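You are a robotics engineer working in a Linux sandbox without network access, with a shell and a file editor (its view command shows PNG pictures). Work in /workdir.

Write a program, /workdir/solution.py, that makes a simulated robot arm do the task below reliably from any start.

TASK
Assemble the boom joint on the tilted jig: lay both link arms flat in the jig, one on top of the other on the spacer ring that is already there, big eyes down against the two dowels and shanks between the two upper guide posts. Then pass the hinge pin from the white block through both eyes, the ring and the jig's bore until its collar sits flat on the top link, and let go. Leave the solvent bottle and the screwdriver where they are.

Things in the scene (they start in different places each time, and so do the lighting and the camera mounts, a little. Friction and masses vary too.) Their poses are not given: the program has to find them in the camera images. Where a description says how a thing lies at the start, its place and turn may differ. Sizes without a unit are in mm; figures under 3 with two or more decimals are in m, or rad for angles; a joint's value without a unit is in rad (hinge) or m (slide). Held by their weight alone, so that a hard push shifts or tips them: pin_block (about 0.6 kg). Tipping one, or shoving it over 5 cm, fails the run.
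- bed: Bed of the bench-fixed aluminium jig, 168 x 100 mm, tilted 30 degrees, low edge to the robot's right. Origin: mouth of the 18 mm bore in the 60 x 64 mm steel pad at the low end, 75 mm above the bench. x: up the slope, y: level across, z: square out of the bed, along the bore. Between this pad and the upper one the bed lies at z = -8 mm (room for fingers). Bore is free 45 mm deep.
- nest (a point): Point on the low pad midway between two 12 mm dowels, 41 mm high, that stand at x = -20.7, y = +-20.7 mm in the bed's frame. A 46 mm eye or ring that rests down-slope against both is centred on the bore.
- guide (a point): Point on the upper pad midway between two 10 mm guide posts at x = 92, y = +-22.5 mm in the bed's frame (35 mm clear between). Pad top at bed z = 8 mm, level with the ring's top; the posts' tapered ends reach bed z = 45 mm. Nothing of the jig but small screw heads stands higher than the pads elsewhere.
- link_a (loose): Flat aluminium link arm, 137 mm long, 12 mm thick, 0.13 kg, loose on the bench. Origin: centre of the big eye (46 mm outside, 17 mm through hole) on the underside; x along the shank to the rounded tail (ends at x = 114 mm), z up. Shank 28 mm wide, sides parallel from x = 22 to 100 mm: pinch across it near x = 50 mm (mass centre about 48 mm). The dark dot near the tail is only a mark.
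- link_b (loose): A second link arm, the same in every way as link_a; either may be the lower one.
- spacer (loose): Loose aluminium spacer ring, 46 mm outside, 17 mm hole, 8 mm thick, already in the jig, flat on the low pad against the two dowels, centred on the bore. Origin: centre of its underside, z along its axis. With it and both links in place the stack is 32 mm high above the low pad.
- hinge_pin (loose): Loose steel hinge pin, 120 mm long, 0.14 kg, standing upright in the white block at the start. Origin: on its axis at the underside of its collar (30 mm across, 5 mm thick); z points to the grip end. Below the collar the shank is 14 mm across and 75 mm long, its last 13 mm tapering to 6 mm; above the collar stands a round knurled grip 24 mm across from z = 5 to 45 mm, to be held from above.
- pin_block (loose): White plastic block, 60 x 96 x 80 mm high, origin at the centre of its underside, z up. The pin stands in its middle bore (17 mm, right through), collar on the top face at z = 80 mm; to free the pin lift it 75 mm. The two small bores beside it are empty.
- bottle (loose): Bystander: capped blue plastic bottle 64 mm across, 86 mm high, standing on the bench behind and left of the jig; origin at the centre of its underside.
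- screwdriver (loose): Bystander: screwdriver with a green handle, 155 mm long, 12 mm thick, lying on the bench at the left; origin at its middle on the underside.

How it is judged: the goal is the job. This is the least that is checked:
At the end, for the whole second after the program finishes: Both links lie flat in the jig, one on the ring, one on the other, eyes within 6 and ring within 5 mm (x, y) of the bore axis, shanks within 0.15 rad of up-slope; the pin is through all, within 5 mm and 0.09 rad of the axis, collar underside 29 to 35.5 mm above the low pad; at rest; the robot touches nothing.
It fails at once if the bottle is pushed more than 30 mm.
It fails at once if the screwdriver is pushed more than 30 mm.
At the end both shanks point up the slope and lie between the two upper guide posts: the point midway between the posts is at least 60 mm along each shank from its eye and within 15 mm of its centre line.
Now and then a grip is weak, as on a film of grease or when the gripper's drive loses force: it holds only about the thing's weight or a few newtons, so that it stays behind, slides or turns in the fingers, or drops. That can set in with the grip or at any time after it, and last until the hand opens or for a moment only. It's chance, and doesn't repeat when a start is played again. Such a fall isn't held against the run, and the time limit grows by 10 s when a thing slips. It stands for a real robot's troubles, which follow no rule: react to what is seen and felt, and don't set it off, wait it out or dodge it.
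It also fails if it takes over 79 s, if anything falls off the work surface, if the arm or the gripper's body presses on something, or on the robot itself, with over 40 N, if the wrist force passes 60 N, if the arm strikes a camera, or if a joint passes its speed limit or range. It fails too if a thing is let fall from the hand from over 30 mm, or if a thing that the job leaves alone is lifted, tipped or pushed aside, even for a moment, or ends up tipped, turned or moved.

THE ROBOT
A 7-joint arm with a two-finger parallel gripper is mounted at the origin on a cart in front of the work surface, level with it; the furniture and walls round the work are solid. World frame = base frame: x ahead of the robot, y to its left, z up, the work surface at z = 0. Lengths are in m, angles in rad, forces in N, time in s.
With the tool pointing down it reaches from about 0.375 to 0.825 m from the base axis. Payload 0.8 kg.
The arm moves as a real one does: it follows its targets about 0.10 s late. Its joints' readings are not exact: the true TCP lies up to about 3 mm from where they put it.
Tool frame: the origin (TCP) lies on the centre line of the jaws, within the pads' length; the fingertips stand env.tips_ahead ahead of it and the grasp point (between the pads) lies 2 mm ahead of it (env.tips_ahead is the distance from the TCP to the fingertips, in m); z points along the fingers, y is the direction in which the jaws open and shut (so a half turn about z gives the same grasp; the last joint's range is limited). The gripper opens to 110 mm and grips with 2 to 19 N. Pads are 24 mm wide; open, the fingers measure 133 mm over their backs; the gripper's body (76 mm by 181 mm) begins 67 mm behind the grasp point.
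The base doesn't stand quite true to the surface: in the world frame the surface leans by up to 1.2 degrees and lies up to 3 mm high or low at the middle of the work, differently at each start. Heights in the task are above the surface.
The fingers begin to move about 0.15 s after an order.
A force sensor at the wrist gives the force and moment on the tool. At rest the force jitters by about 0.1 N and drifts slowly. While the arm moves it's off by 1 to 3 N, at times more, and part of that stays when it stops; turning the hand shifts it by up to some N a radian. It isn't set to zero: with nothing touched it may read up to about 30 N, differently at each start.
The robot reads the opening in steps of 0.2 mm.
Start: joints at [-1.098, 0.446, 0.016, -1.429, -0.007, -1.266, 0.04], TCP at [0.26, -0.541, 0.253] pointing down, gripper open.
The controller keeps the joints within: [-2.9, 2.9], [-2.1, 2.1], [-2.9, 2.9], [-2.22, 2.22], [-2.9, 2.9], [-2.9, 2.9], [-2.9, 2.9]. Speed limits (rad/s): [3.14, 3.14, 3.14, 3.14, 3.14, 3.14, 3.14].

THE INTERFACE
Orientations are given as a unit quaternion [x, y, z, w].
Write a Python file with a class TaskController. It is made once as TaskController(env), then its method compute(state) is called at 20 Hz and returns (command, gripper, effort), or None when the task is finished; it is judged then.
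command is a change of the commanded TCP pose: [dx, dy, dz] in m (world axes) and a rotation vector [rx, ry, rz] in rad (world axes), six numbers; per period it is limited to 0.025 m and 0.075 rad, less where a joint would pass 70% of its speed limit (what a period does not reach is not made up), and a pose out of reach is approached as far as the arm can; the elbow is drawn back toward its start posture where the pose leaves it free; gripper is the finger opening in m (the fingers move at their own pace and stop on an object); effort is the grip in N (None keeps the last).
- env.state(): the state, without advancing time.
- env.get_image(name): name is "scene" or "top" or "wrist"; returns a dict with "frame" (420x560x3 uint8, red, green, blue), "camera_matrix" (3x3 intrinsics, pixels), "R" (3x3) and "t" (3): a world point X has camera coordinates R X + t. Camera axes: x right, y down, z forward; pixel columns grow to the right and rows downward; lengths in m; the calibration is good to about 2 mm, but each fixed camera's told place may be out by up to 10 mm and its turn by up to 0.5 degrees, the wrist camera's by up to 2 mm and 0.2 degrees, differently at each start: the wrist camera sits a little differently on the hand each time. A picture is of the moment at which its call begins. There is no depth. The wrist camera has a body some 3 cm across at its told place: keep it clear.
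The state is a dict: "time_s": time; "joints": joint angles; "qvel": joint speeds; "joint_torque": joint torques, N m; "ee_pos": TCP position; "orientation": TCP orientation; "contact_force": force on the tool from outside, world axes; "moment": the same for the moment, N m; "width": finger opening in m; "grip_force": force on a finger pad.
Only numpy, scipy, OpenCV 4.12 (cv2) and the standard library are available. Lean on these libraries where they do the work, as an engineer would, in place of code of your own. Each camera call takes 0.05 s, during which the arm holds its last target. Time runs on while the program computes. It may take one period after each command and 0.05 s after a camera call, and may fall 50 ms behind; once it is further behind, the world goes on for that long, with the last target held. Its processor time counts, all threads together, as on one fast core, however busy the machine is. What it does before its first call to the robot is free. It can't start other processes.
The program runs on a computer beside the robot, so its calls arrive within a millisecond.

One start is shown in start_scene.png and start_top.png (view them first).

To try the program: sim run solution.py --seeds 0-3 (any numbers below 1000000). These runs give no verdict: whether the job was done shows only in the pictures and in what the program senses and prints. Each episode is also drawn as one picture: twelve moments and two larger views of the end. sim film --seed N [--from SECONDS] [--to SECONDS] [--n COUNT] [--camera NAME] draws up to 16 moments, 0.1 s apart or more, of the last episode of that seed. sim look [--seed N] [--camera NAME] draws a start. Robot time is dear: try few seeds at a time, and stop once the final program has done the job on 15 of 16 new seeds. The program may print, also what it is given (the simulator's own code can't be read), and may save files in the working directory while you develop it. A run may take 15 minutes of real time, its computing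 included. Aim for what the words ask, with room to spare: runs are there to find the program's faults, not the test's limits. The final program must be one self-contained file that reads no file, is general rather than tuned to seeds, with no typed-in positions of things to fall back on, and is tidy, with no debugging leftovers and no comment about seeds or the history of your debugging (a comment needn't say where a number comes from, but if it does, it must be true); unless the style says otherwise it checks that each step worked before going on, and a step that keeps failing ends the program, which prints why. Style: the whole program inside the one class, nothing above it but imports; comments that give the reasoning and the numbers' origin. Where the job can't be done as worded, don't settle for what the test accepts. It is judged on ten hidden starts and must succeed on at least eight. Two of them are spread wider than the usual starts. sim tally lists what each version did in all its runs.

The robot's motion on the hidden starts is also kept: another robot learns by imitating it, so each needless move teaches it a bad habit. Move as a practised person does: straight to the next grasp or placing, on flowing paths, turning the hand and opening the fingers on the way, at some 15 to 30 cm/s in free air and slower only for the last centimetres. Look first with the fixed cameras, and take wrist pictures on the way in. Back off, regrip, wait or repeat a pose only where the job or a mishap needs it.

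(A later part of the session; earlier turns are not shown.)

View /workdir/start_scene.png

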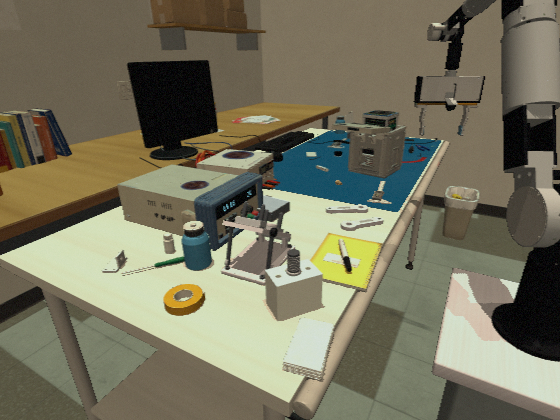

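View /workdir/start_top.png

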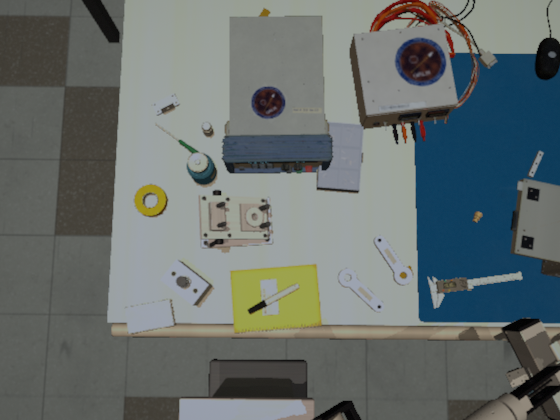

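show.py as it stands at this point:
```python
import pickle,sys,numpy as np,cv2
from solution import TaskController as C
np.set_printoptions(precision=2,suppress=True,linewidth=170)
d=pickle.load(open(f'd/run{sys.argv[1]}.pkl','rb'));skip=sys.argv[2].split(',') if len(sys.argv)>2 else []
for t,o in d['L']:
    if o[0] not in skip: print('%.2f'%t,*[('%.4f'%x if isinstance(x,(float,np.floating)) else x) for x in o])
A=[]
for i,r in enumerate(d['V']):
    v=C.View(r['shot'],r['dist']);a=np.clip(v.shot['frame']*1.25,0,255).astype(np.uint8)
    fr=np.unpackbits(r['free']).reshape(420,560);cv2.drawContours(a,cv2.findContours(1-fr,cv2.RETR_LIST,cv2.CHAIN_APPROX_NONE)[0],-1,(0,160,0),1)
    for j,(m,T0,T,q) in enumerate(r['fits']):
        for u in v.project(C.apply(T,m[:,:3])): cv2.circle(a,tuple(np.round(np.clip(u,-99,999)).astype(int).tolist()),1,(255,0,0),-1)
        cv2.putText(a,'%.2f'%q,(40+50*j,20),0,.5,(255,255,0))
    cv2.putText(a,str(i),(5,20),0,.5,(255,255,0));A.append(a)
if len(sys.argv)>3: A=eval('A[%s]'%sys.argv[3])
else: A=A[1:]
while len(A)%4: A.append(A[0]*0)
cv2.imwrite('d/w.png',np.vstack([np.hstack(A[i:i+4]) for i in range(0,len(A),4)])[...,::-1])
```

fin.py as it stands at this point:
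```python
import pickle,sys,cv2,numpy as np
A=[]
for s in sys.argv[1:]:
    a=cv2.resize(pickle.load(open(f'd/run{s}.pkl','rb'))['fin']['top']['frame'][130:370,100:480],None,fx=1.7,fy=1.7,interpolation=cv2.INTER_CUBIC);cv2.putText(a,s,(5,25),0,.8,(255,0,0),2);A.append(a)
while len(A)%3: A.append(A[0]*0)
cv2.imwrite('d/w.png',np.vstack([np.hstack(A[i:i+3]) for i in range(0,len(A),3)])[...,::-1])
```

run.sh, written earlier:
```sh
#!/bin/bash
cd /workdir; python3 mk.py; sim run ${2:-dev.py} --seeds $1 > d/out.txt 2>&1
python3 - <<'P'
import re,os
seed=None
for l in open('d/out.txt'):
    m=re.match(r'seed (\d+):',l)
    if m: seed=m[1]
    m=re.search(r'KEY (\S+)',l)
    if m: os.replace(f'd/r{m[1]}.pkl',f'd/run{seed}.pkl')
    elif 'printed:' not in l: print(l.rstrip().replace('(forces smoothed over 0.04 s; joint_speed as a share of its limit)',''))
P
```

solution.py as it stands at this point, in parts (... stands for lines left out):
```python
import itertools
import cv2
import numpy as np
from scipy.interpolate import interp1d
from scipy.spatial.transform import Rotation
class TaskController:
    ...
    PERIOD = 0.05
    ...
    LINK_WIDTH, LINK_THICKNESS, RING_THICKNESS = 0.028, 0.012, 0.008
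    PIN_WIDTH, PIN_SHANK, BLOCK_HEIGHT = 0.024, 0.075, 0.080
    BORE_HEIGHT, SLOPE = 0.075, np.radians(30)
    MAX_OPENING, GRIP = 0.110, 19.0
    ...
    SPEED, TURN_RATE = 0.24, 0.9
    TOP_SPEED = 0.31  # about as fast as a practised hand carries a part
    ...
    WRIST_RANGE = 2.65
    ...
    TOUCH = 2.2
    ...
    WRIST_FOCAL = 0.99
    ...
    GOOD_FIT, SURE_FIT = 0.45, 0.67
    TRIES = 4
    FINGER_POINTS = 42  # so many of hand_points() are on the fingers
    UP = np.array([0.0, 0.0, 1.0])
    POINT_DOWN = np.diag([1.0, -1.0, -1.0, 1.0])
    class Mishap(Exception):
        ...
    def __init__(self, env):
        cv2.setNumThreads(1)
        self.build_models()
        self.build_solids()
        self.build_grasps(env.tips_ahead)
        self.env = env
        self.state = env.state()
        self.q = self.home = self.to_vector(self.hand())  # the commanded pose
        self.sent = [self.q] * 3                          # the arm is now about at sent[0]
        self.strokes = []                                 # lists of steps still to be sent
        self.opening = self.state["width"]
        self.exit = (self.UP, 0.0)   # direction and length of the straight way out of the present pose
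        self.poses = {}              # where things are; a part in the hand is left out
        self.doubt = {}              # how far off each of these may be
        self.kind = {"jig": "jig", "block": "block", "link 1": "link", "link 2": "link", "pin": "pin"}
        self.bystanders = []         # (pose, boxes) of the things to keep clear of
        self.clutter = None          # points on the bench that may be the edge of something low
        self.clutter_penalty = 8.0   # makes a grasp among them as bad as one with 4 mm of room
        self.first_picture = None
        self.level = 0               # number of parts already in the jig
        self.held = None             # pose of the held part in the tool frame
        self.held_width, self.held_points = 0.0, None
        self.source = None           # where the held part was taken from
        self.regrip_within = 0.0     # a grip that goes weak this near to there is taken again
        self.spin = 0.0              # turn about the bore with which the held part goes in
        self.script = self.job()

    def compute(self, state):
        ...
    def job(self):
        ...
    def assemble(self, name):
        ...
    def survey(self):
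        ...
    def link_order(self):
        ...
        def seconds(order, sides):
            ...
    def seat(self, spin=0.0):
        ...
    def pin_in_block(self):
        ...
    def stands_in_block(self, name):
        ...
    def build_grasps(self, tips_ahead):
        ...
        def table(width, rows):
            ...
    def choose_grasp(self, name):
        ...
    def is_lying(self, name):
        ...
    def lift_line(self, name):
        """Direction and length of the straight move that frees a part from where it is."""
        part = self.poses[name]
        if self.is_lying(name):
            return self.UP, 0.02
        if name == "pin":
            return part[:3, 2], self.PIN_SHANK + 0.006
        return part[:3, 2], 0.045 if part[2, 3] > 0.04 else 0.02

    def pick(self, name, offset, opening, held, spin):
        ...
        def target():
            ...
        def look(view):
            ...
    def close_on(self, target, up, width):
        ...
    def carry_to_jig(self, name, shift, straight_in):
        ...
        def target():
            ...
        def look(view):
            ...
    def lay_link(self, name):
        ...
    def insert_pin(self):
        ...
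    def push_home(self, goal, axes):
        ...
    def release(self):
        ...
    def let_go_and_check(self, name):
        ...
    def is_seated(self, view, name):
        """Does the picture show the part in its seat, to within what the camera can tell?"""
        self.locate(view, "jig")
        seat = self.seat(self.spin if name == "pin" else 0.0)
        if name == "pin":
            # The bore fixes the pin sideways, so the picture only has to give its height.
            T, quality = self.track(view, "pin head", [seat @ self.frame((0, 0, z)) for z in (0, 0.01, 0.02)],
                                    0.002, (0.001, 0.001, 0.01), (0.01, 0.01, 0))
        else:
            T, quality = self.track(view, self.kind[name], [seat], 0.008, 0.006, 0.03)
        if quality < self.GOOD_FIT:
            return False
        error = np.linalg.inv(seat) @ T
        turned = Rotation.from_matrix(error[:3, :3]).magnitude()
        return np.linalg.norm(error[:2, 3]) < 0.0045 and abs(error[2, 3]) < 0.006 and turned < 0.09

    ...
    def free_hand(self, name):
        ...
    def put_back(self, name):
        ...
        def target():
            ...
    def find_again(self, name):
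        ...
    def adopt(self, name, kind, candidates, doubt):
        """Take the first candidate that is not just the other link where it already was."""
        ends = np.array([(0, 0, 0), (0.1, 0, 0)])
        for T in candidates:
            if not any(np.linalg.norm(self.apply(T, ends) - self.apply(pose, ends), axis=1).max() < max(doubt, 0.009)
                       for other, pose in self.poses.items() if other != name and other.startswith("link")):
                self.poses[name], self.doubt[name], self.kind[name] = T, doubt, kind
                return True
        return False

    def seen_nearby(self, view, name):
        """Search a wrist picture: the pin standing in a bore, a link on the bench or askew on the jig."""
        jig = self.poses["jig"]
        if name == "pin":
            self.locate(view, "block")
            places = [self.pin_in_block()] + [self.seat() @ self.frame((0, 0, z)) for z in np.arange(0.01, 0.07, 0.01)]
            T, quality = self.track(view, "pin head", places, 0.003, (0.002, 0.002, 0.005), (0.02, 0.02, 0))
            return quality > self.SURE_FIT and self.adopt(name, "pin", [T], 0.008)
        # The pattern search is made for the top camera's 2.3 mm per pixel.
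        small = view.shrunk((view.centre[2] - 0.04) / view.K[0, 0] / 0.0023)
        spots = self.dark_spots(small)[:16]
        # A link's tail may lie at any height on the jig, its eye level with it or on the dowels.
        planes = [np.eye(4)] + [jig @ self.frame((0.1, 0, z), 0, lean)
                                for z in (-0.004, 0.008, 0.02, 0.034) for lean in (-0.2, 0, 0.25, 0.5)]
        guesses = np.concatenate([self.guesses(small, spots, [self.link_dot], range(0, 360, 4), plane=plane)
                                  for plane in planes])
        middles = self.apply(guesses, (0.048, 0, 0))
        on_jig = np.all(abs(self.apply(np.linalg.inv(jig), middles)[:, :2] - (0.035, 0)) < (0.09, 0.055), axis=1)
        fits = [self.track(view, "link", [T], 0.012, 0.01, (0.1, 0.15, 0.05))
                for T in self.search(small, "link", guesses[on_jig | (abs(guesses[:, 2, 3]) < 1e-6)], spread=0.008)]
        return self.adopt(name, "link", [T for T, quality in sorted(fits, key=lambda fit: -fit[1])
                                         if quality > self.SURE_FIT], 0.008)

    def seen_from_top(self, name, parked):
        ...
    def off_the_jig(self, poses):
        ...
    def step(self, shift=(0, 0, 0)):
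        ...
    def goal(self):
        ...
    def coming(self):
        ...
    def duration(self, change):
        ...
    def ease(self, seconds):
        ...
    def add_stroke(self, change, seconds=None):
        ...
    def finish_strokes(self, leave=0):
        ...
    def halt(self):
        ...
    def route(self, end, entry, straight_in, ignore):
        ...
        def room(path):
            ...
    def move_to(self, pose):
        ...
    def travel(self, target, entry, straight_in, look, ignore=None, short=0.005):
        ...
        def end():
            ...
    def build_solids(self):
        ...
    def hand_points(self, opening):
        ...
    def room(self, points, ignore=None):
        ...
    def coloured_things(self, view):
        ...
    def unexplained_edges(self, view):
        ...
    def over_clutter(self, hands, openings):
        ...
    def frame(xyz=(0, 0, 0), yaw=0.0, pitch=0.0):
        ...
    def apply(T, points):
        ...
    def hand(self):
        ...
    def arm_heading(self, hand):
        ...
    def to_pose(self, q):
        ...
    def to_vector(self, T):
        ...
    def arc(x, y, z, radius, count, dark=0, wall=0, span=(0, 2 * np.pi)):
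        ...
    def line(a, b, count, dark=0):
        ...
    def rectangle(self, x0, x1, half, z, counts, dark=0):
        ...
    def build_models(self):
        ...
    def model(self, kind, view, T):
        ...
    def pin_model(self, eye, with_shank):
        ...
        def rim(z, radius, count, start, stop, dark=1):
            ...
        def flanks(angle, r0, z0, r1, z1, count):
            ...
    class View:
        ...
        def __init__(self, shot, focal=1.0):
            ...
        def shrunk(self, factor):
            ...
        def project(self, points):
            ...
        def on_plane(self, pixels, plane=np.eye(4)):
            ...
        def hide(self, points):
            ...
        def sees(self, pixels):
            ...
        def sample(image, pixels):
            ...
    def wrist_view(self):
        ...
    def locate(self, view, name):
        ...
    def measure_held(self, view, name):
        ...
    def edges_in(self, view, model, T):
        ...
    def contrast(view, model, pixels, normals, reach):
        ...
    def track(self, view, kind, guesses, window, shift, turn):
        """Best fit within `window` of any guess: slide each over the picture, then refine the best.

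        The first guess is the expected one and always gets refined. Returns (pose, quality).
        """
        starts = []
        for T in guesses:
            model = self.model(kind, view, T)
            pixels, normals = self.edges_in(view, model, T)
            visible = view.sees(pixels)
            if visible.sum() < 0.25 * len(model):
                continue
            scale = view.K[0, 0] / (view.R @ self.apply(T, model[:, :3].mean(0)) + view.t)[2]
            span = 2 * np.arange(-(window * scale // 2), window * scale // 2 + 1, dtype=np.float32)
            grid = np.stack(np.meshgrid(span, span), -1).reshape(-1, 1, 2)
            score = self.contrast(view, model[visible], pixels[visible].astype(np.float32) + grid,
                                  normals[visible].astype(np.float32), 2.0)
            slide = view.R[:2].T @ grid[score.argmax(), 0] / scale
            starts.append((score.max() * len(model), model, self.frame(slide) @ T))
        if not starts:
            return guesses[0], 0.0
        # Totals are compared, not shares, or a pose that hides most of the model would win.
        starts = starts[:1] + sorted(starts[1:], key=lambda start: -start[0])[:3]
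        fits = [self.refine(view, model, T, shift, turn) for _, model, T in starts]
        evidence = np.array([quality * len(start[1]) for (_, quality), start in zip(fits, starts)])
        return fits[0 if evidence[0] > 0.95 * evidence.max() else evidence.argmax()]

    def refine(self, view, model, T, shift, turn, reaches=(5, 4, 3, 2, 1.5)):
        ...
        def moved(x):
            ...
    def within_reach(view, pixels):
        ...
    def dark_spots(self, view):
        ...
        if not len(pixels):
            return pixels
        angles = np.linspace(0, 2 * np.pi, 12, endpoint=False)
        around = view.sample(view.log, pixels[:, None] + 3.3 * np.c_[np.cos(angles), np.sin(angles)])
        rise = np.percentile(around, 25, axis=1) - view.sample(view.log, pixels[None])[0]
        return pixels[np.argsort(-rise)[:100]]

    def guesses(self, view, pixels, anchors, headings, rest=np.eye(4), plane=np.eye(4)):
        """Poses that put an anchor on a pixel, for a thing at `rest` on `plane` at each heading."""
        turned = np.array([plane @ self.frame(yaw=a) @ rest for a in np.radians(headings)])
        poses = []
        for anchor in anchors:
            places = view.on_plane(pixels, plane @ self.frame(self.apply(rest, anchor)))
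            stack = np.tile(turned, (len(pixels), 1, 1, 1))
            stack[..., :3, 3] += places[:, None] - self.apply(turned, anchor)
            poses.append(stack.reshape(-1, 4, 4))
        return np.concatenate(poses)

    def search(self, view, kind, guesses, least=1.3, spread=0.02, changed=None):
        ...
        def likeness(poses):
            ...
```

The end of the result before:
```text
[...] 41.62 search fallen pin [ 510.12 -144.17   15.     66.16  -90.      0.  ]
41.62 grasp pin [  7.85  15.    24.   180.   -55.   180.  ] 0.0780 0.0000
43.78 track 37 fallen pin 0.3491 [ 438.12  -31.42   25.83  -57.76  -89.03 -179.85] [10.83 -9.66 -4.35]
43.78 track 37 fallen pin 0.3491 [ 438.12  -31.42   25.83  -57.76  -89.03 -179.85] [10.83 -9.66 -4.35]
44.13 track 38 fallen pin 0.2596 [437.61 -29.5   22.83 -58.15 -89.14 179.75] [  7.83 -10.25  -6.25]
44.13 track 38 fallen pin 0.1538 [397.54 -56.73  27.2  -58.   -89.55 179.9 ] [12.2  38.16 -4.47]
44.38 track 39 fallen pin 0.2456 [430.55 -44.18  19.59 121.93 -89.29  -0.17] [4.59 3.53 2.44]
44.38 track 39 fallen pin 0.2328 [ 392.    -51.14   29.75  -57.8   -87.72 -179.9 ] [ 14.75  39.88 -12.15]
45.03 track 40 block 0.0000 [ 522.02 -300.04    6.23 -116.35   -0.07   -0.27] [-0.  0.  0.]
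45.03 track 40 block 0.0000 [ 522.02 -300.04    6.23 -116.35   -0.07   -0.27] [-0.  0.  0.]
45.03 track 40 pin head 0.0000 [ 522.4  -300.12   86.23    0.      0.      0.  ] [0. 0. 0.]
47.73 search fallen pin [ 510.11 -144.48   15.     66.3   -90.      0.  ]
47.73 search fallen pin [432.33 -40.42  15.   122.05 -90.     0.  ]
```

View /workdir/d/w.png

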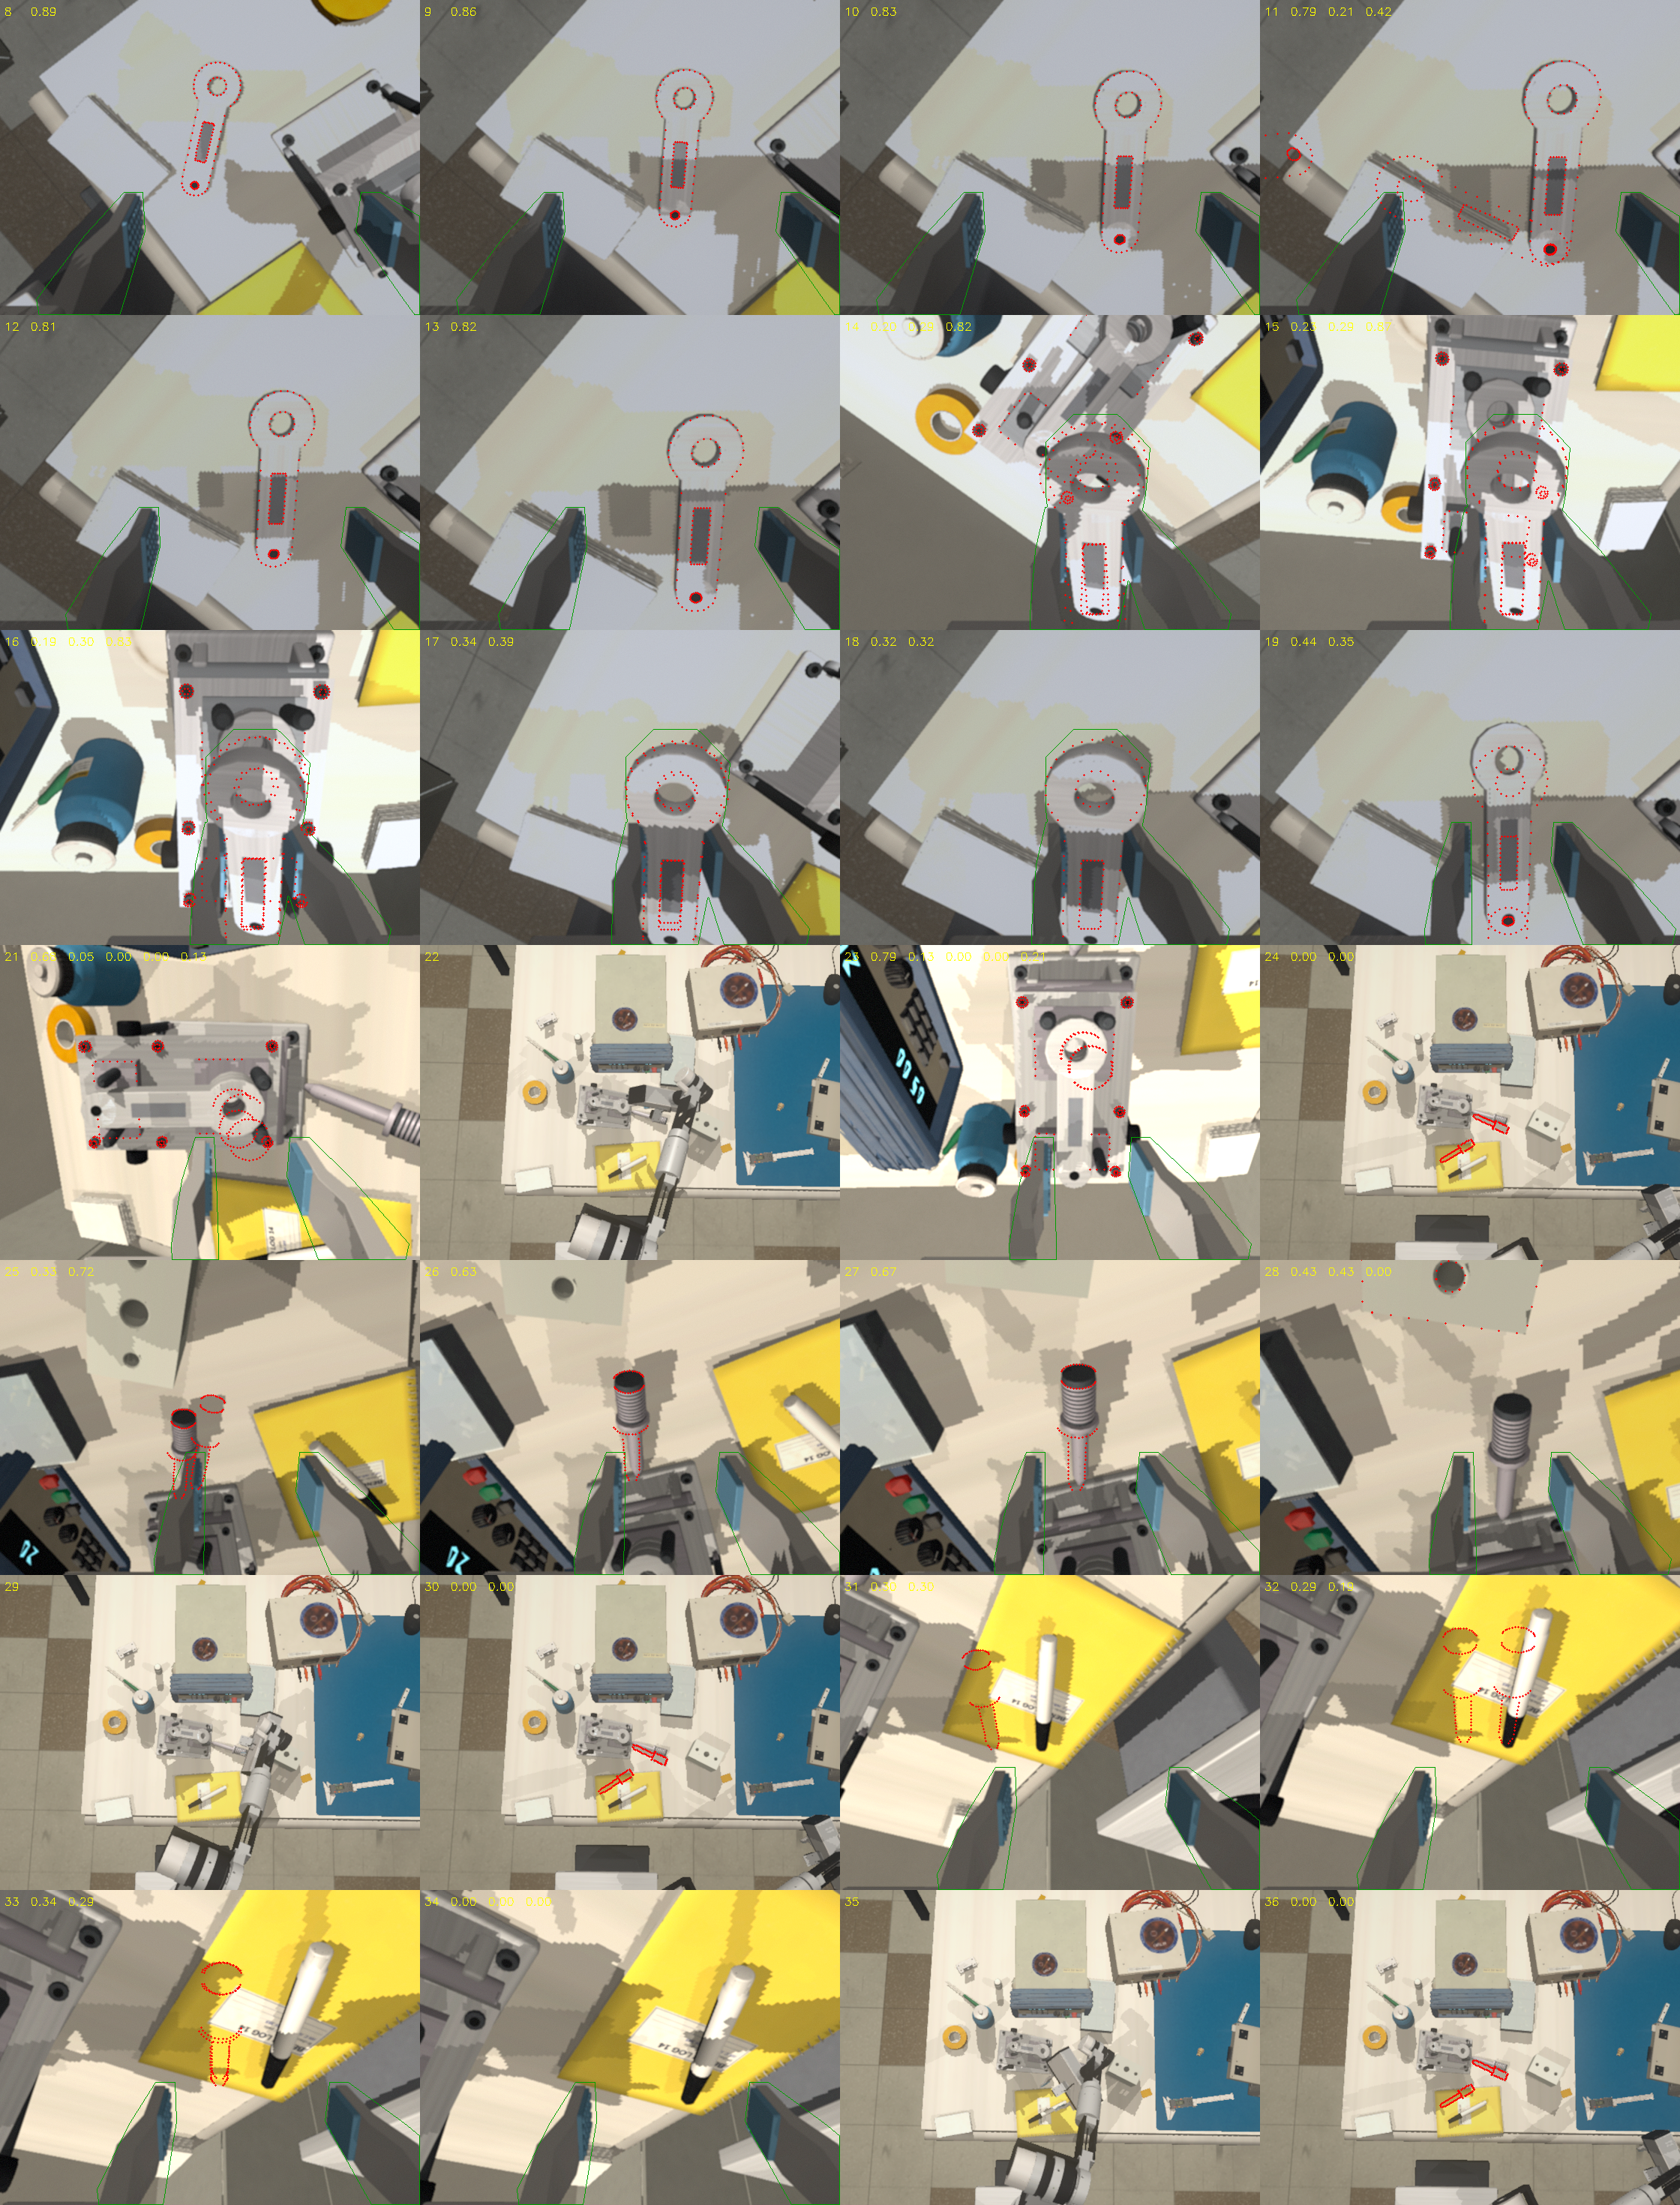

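```bash
cd /workdir && python3 - <<'P'
s=open('solution.py').read()
def rep(a,b):
    global s
    assert s.count(a)==1,(a,s.count(a))
    s=s.replace(a,b)
rep('''            scale = view.K[0, 0] / (view.R @ self.apply(T, model[:, :3].mean(0)) + view.t)[2]
''','''            sight = self.apply(T, model[:, :3].mean(0)) - view.centre
            scale = view.K[0, 0] / (view.R[2] @ sight)
''')
rep('''            starts.append((score.max()''','''            if window > 0.02:  # a guess from the top camera is surer of its height than of its place
                slide -= sight * slide[2] / min(sight[2], -0.05)
            starts.append((score.max()''')
rep('''        if name == "pin":
            self.locate(view, "block")
            places''','''        if self.is_lying(name):
            if self.locate(view, name):
                return True
            self.false_leads.append(self.poses[name])
        if name == "pin":
            self.locate(view, "block")
            places''')
rep('''        """Take the first candidate that is not just the other link where it already was."""
        ends = np.array([(0, 0, 0), (0.1, 0, 0)])
        for T in candidates:
            if not any(np.linalg.norm(self.apply(T, ends) - self.apply(pose, ends), axis=1).max() < max(doubt, 0.009)
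                       for other, pose in self.poses.items() if other != name and other.startswith("link")):
''','''        """Take the first candidate that is neither the other link nor a lead already proved false."""
        ends = np.array([(0, 0, 0), (0.1, 0, 0)])
        known = [pose for other, pose in self.poses.items() if other != name and other.startswith("link")]
        for T in candidates:
            if not any(np.linalg.norm(self.apply(T, ends) - self.apply(pose, ends), axis=1).max() < max(doubt, 0.009)
                       for pose in known + self.false_leads):
''')
rep('''        self.first_picture = None
''','''        self.first_picture = None
        self.false_leads = []        # poses at which a fallen pin was sought in vain
''')
rep('"""Search a wrist picture: the pin standing in a bore, a link on the bench or askew on the jig."""','"""Search a wrist picture: the pin where it lay or in a bore, a link on the bench or on the jig."""')
open('solution.py','w').write(s)
P
INJECT='[(2,-0.13)]' ./run.sh 25,37,38; python3 show.py 25 route,held 1:2 | grep -a "fallen\|grasp" | cut -c1-140
```

```text
seed 25: stopped at 49.28 s: the program stopped with an error, or used up its computing time (49.28 s, 0.38 s of it while the program computed)
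  peaks : {'wrist_N': 15.19, 'joint_speed': 0.51}
    Traceback (most recent call last):
      File "/workdir/dev.py", line 1264, in compute
        try: r=super().compute(st)
               ~~~~~~~~~~~~~~~^^^^
      File "/workdir/dev.py", line 82, in compute
        next(self.script)
        ~~~~^^^^^^^^^^^^^
      File "/workdir/dev.py", line 94, in job
        yield from self.assemble(name)
      File "/workdir/dev.py", line 113, in assemble
        if (yield from self.find_again(name)):
            ^^^^^^^^^^^^^^^^^^^^^^^^^^^^^^^^
      File "/workdir/dev.py", line 464, in find_again
        if self.seen_nearby(view, name) or self.seen_from_top(name, parked=False):
           ~~~~~~~~~~~~~~~~^^^^^^^^^^^^
      File "/workdir/dev.py", line 498, in seen_nearby
        self.locate(view, "block")
        ~~~~~~~~~~~^^^^^^^^^^^^^^^
      File "/workdir/dev.py", line 1032, in locate
        T, quality = self.track(view, kind, [self.frame((0, 0, z)) @ before for z in depths],
                     ~~~~~~~~~~^^^^^^^^^^^^^^^^^^^^^^^^^^^^^^^^^^^^^^^^^^^^^^^^^^^^^^^^^^^^^^
      File "/workdir/dev.py", line 1242, in track
        r=super().track(view,kind,G,*a,**k); view.fits.append((s.model(kind,view,r[0]),kind,r[0].copy(),r[1]))
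      File "/workdir/dev.py", line 1102, in track
        score = self.contrast(view, model[visible], pixels[visible].astype(np.float32) + grid,
      File "/workdir/dev.py", line 1083, in contrast
        step = view.sample(view.log, pixels + reach * normals) - view.sample(view.log, pixels - reach * normals)
               ~~~~~~~~~~~^^^^^^^^^^^^^^^^^^^^^^^^^^^^^^^^^^^^
      File "/workdir/dev.py", line 1009, in sample
        return cv2.remap(image, pixels.astype(np.float32), None, cv2.INTER_LINEAR, borderMode=cv2.BORDER_REPLICATE)
               ~~~~~~~~~^^^^^^^^^^^^^^^^^^^^^^^^^^^^^^^^^^^^^^^^^^^^^^^^^^^^^^^^^^^^^^^^^^^^^^^^^^^^^^^^^^^^^^^^^^^
    cv2.error: OpenCV(4.12.0) /io/opencv/modules/imgproc/src/imgwarp.cpp:1713: error: (-215:Assertion failed) dst.cols < SHRT_MAX && dst.rows < SHRT_MAX && src.cols < SHRT_MAX && src.rows < SHRT_MAX in function 'remap'

    inject [2, -0.13]
    21.8 s, pin: it slipped out of the fingers
    33.7 s, pin: the wrist camera does not show what it should
    45.6 s, pin: it does not go into the bore
    level 2 t 48.9
seed 37: ran (29.31 s, 0.21 s of it while the program computed)
  peaks : {'wrist_N': 8.4, 'joint_speed': 0.41}
    inject [2, -0.13]
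    22.2 s, pin: it slipped out of the fingers
    Giving up: there is no room for the hand where pin lies
    level 2 t 27.9
seed 38: ran (28.39 s, 0.19 s of it while the program computed)
  peaks : {'wrist_N': 6.74, 'joint_speed': 0.42}
    inject [2, -0.13]
    21.4 s, pin: it slipped out of the fingers
    Giving up: pin cannot be found again
    level 2 t 26.9
3 run
0.00 grasp link 1 [ 50.     0.    19.92   0.   -17.19 180.  ] 0.0480 0.0000
9.04 grasp link 2 [ 50.  24.  17.   0.   0. 180.] 0.0960 0.0000
16.74 grasp pin [  0.   0.  26.  45.   0. 180.] 0.0480 -2.3562
27.34 search fallen pin [ 514.67 -147.17   15.     67.61  -90.      0.  ]
27.34 grasp pin [  6.76   0.    24.   180.   -70.   180.  ] 0.0480 0.0000
29.29 track 25 fallen pin 0.3146 [ 526.95 -140.75    7.49 -112.91  -89.93  179.48] [ -7.51  -8.91 -10.61]
29.29 track 25 fallen pin 0.4762 [ 556.68 -135.1    14.33   67.54  -89.93   -0.08] [ -0.67 -34.24 -27.16]
29.59 track 26 fallen pin 0.5275 [ 556.44 -136.17   13.4    67.25  -89.32   -0.27] [-0.93 -0.19  1.08]
29.94 track 27 fallen pin 0.4434 [ 554.44 -137.11   12.4    67.28  -86.68    0.32] [-1.03  1.47  1.64]
29.94 track 27 fallen pin 0.4434 [ 554.16 -137.61   13.73   67.38  -86.85    0.48] [0.3  1.54 2.22]
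30.19 track 28 fallen pin 0.4623 [ 556.12 -138.04   12.03   67.29  -89.52    0.03] [-1.39 -0.43  1.84]
32.99 track 29 fallen pin 0.1970 [ 568.93 -133.71  251.52   86.18  -50.67   -7.2 ] [ 1.52 -1.64 -3.66]
32.99 track 29 fallen pin 0.5965 [ 567.08 -141.24  246.76   83.4   -31.49   -5.39] [-6.97 -0.67 -0.55]
33.39 track 30 fallen pin 0.1587 [ 574.69 -106.58  225.85   87.03  -34.65   -2.04] [ 2.56 -1.35 -4.51]
33.39 track 30 fallen pin 0.6364 [ 573.41 -116.3   223.73   86.32  -15.09   -1.76] [-6.69 -0.72 -0.68]
33.69 track 31 fallen pin 0.1449 [576.59 -90.69 192.28  86.84 -30.17  -0.15] [ 1.46 -3.74 -2.62]
33.69 track 31 fallen pin 0.6491 [573.19 -97.98 190.35  86.79 -11.11  -0.15] [-5.97 -0.76 -0.54]
35.44 track 32 fallen pin 0.1385 [ 564.74 -135.88  151.45   86.08  -82.26  -16.82] [ 2.23 -1.7  -3.24]
35.44 track 32 fallen pin 0.5789 [ 562.78 -139.14  142.93   73.77  -62.95   -4.93] [-6.69 -0.68 -0.68]
35.69 track 33 fallen pin 0.1429 [ 563.48 -136.89   94.06   85.9   -86.71  -17.91] [ 2.78 -1.51 -4.2 ]
35.69 track 33 fallen pin 0.5965 [ 561.06 -140.03   84.9    70.48  -67.61   -2.68] [-6.55 -0.28 -0.89]
37.44 track 34 fallen pin 0.6346 [ 557.88 -133.54   15.9   -99.35  -89.11  165.31] [ 2.86 -1.13 -4.43]
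37.44 grasp pin [  6.76   0.    24.   180.   -70.   180.  ] 0.0480 0.0000
37.99 track 35 fallen pin 0.7264 [ 557.6  -134.81   14.84 -108.46  -87.65  174.63] [-1.04 -0.26  1.29]
38.14 track 36 fallen pin 0.5625 [ 553.66 -138.69   10.33 -110.5   -86.21  176.7 ] [-4.31  2.01  5.33]
41.04 track 37 fallen pin 0.1324 [ 566.16 -133.32  254.91   86.75  -51.13   -7.78] [ 2.43 -1.13 -2.37]
41.04 track 37 fallen pin 0.7000 [ 564.75 -144.43  246.82   82.65  -21.9    -5.24] [-10.87  -0.85   1.36]
41.24 track 38 fallen pin 0.6667 [ 568.84 -133.93  243.64   84.53  -16.64   -3.9 ] [-0.06  0.29 -0.94]
41.24 track 38 fallen pin 0.6852 [ 569.85 -125.34  249.68   85.57  -29.92   -4.32] [ 9.94 -0.12  2.4 ]
41.54 track 39 fallen pin 0.6739 [ 563.66 -114.9   221.48   85.85  -26.     -0.47] [-0.26  0.1  -1.31]
41.84 track 40 fallen pin 0.7955 [569.27 -94.72 193.77  86.77 -29.13  -0.22] [-0.71 -0.14 -0.66]
43.84 track 41 fallen pin 0.5625 [ 573.29 -100.51  202.52   86.83  -29.45   -0.08] [-0.58  0.21 -0.6 ]
43.84 track 41 fallen pin 0.7547 [574.1  -94.   210.87  86.85 -41.91  -0.07] [ 9.23 -0.25  3.41]
43.99 track 42 fallen pin 0.8654 [575.68 -94.16 212.14  87.   -41.35  -0.54] [ 0.41 -0.02  1.25]
44.54 track 43 fallen pin 0.8269 [569.31 -91.4  194.21  86.92 -29.53  -0.24] [ 0.06 -0.04  0.56]
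47.09 track 44 fallen pin 0.8269 [ 564.56 -132.63  146.2    89.6   -78.37  -20.26] [-0.44  0.03  0.45]
47.34 track 45 fallen pin 0.8235 [ 561.82 -139.12   96.42  111.22  -87.27  -43.95] [-0.06 -0.05  0.05]
48.94 track 46 fallen pin 0.0000 [ 556.42 -137.94   17.14 -110.53  -85.66  177.29] [ 1.59 -2.13 -1.13]
48.94 track 46 fallen pin 0.1574 [ 541.08 -122.45   30.34 -111.14  -84.63  177.64] [14.12 18.21 -9.99]
```

```bash
cd /workdir && python3 - <<'P'
s=open('solution.py').read()
def rep(a,b):
    global s
    assert s.count(a)==1,(a,s.count(a))
    s=s.replace(a,b)
rep('''            if visible.sum() < 0.25 * len(model):
                continue
            sight = self.apply(T, model[:, :3].mean(0)) - view.centre
            scale = view.K[0, 0] / (view.R[2] @ sight)
            span = 2 * np.arange(-(window * scale // 2), window * scale // 2 + 1, dtype=np.float32)
''','''            sight = self.apply(T, model[:, :3].mean(0)) - view.centre
            if visible.sum() < 0.25 * len(model) or view.R[2] @ sight < 0.05:
                continue
            scale = view.K[0, 0] / (view.R[2] @ sight)
            steps = min(window * scale // 2, 60)  # cv2.remap takes under 32768 rows
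            span = 2 * np.arange(-steps, steps + 1, dtype=np.float32)
''')
open('solution.py','w').write(s)
P
python3 fin.py 28 37 38; grep -n "def guesses" -A12 solution.py | head -3; python3 tf.py | grep -a "True\|False"
```

View /workdir/d/w.png

```text
1178:    def guesses(self, view, pixels, anchors, headings, rest=np.eye(4), plane=np.eye(4)):
1179-        """Poses that put an anchor on a pixel, for a thing at `rest` on `plane` at each heading."""
1180-        turned = np.array([plane @ self.frame(yaw=a) @ rest for a in np.radians(headings)])
20 True [ 0.625 -0.136  0.015] [0.75 0.67 0.  ] 0.86
21 True [ 0.68  -0.063  0.015] [ 0.18  0.98 -0.  ] 0.36
22 False [0.441 0.268 0.08 ] [0. 0. 1.] 1.4
23 True [ 0.634 -0.391  0.015] [-0.68 -0.73 -0.  ] 0.37
26 True [ 0.44  -0.328  0.015] [-0.39 -0.92 -0.  ] 1.15
24 False [ 0.411 -0.249  0.08 ] [0. 0. 1.] 0.3
25 True [ 0.515 -0.147  0.015] [-0.38 -0.92  0.  ] 0.45
Traceback (most recent call last):
  File "/workdir/tf.py", line 7, in <module>
    c=C(types.SimpleNamespace(state=lambda:st,get_image=lambda n:cur[0],tips_ahead=.014));c.survey();cur[0]=T[k];t=time.time()
                                                                                                            ~^^^
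IndexError: list index out of range
```

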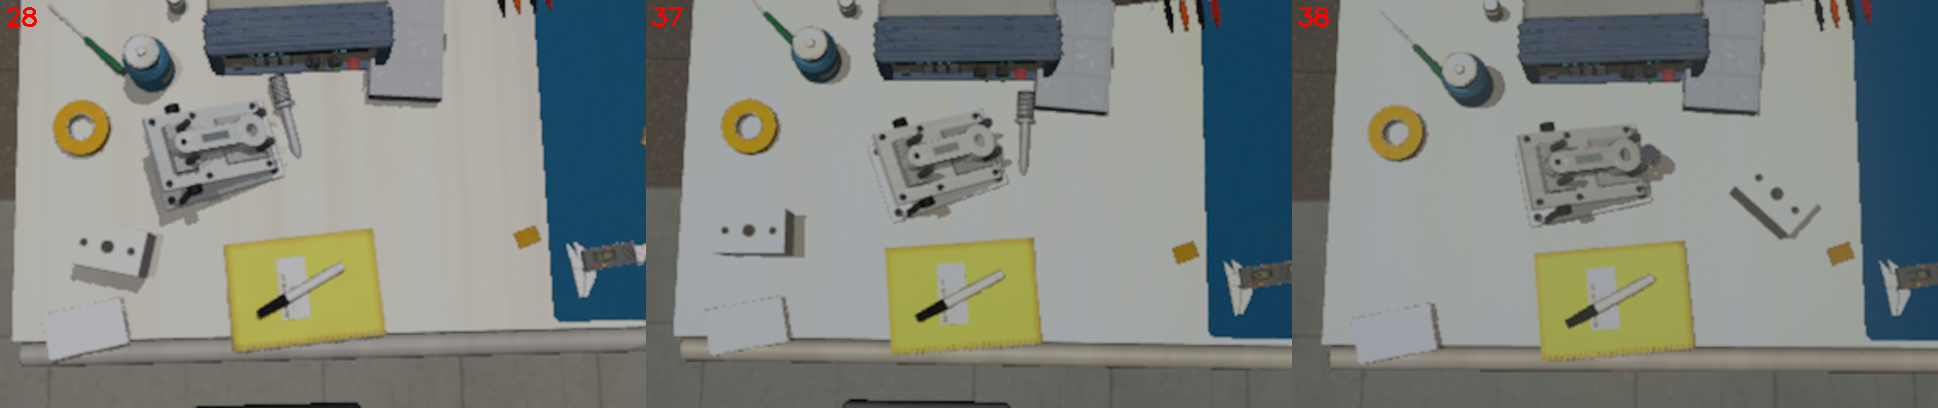

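```bash
cd /workdir && awk 'length>120{print FILENAME": "FNR": "length}' solution.py; grep -n -i "seed\|debug\|todo\|print(" solution.py; sim run solution.py --seeds 300-307 | grep -v drawn | sed 's/(forces.*limit)//'
```

```text
97:            print("Giving up:", reason)
111:                print(f"{self.state['time_s']:.1f} s, {name}: {reason}")
413:            print(f"{self.state['time_s']:.1f} s, {name}: {reason}")
seed 300: ran (26.16 s, 0.21 s of it while the program computed)
  peaks : {'wrist_N': 7.33, 'joint_speed': 0.42}
seed 301: ran (26.76 s, 0.21 s of it while the program computed)
  peaks : {'wrist_N': 7.68, 'joint_speed': 0.53}
seed 302: ran (25.04 s, 0.09 s of it while the program computed)
  peaks : {'wrist_N': 6.92, 'joint_speed': 0.38}
seed 303: ran (24.77 s, 0.12 s of it while the program computed)
  peaks : {'wrist_N': 10.22, 'joint_speed': 0.44}
seed 304: ran (26.32 s, 0.07 s of it while the program computed)
  peaks : {'wrist_N': 8.74, 'joint_speed': 0.37}
seed 305: ran (26.32 s, 0.07 s of it while the program computed)
  peaks : {'wrist_N': 9.19, 'joint_speed': 0.47}
seed 306: ran (26.96 s, 0.16 s of it while the program computed)
  peaks : {'wrist_N': 6.51, 'joint_speed': 0.51}
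seed 307: ran (26.45 s, 0.3 s of it while the program computed)
  peaks : {'wrist_N': 9.58, 'joint_speed': 0.48}
8 run
```

```bash
cd /workdir && sim run solution.py --seeds 308-315 | grep -v drawn | sed 's/(forces.*limit)//'; sim tally | tail -8; python3 - <<'P'
import cv2,glob,numpy as np
A=[]
for s in range(300,316):
    a=cv2.imread(glob.glob(f'pics/film_*_{s}.png')[-1])[675:,:600];a=cv2.resize(a,(500,375),interpolation=cv2.INTER_AREA);cv2.putText(a,str(s),(5,45),0,.8,(0,0,255),2);A.append(a)
cv2.imwrite('d/w.png',np.vstack([np.hstack(A[i:i+4]) for i in range(0,16,4)]))
P
```

View /workdir/d/w.png

```text
seed 308: ran (26.49 s, 0.19 s of it while the program computed)
  peaks : {'wrist_N': 8.26, 'joint_speed': 0.4}
seed 309: ran (24.55 s, 0.35 s of it while the program computed)
  peaks : {'wrist_N': 10.27, 'joint_speed': 0.51}
seed 310: ran (25.72 s, 0.28 s of it while the program computed)
  peaks : {'wrist_N': 8.26, 'joint_speed': 0.5}
seed 311: ran (26.18 s, 0.33 s of it while the program computed)
  peaks : {'wrist_N': 8.75, 'joint_speed': 0.35}
seed 312: ran (24.85 s, 0.05 s of it while the program computed)
  peaks : {'wrist_N': 7.61, 'joint_speed': 0.35}
seed 313: ran (25.33 s, 0.13 s of it while the program computed)
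  peaks : {'wrist_N': 8.23, 'joint_speed': 0.37}
seed 314: ran (26.06 s, 0.21 s of it while the program computed)
  peaks : {'wrist_N': 10.0, 'joint_speed': 0.38}
seed 315: ran (28.64 s, 0.09 s of it while the program computed)
  peaks : {'wrist_N': 20.55, 'joint_speed': 0.47}
  printed:
    19.3 s, pin: the grip went weak
8 run
version 11, dev.py: 8 runs, on seeds 107,125,132,134,139,149-150,158; peak wrist force 60 N, highest fall 0 mm, largest shift of a thing to be left alone 7 mm
version 12, dev.py: 4 runs, on seeds 106,149-150,158; peak wrist force 8 N, highest fall 0 mm, largest shift of a thing to be left alone 5 mm
version 13, solution.py: 16 runs, on seeds 200-215; peak wrist force 13 N, highest fall 0 mm, largest shift of a thing to be left alone 5 mm
version 14, dev.py: 4 runs, on seeds 134,139,149,158; peak wrist force 9 N, highest fall 0 mm, largest shift of a thing to be left alone 2 mm
version 15, dev2.py: 2 runs, on seeds 149-150; peak wrist force 27 N, highest fall 0 mm, largest shift of a thing to be left alone 2 mm
version 16, dev.py: 3 runs, on seeds 25,28,36; peak wrist force 9 N, highest fall 90 mm, largest shift of a thing to be left alone 2 mm
version 17, dev.py: 3 runs, on seeds 25,37-38; peak wrist force 15 N, highest fall 98 mm, largest shift of a thing to be left alone 2 mm
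version 18, solution.py as it stands: 16 runs, on seeds 300-315; peak wrist force 21 N, highest fall 0 mm, largest shift of a thing to be left alone 6 mm
```

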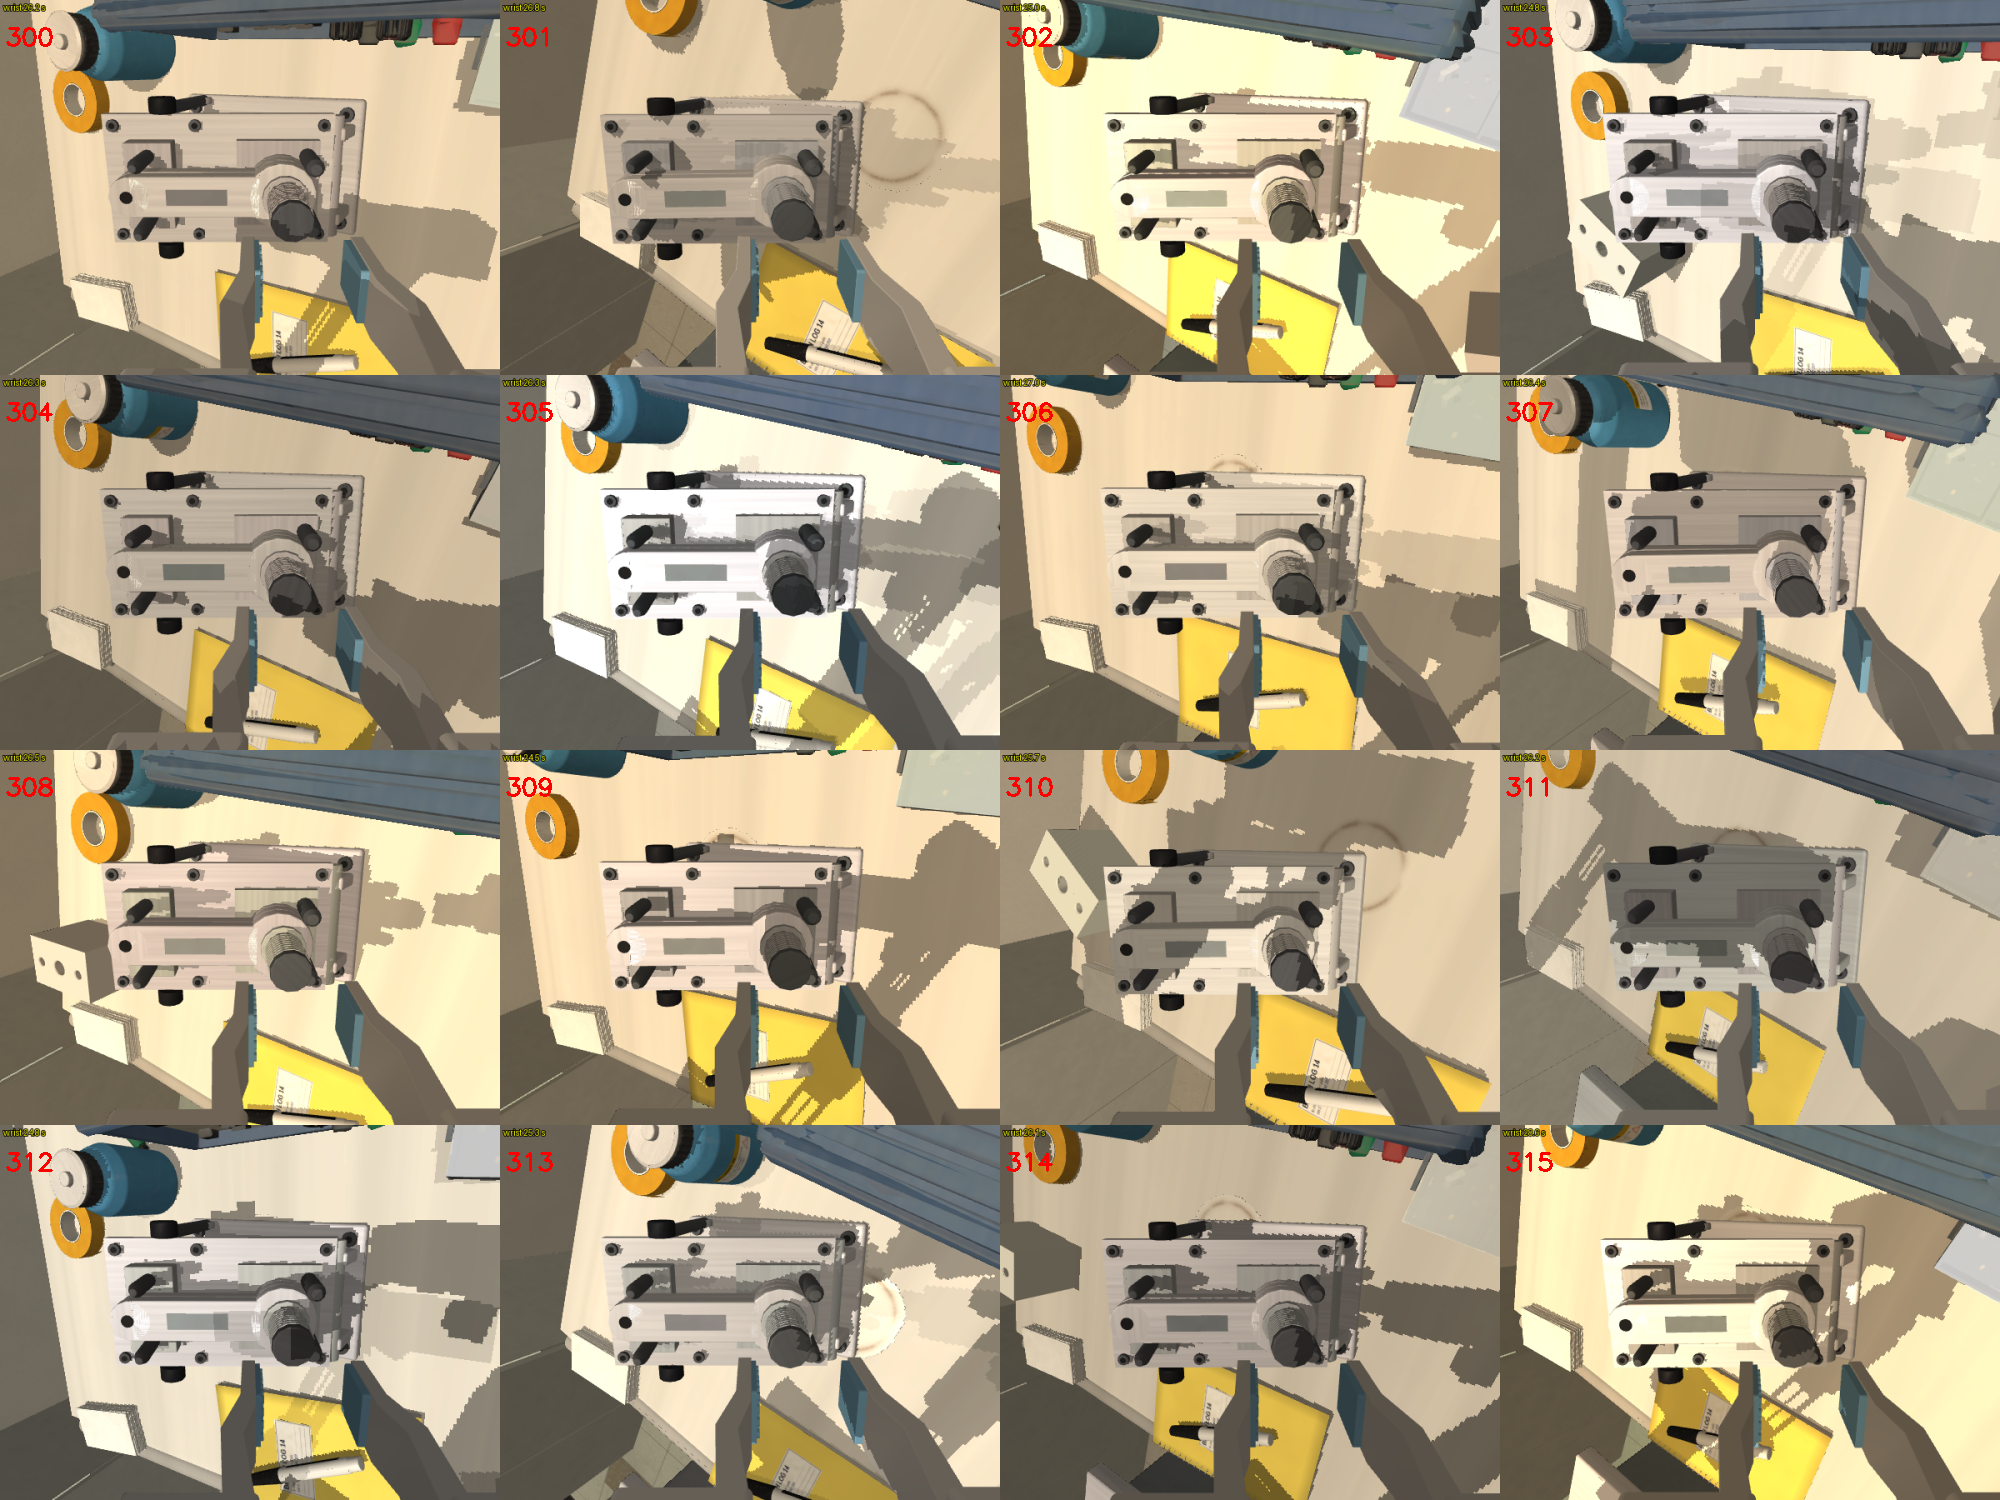

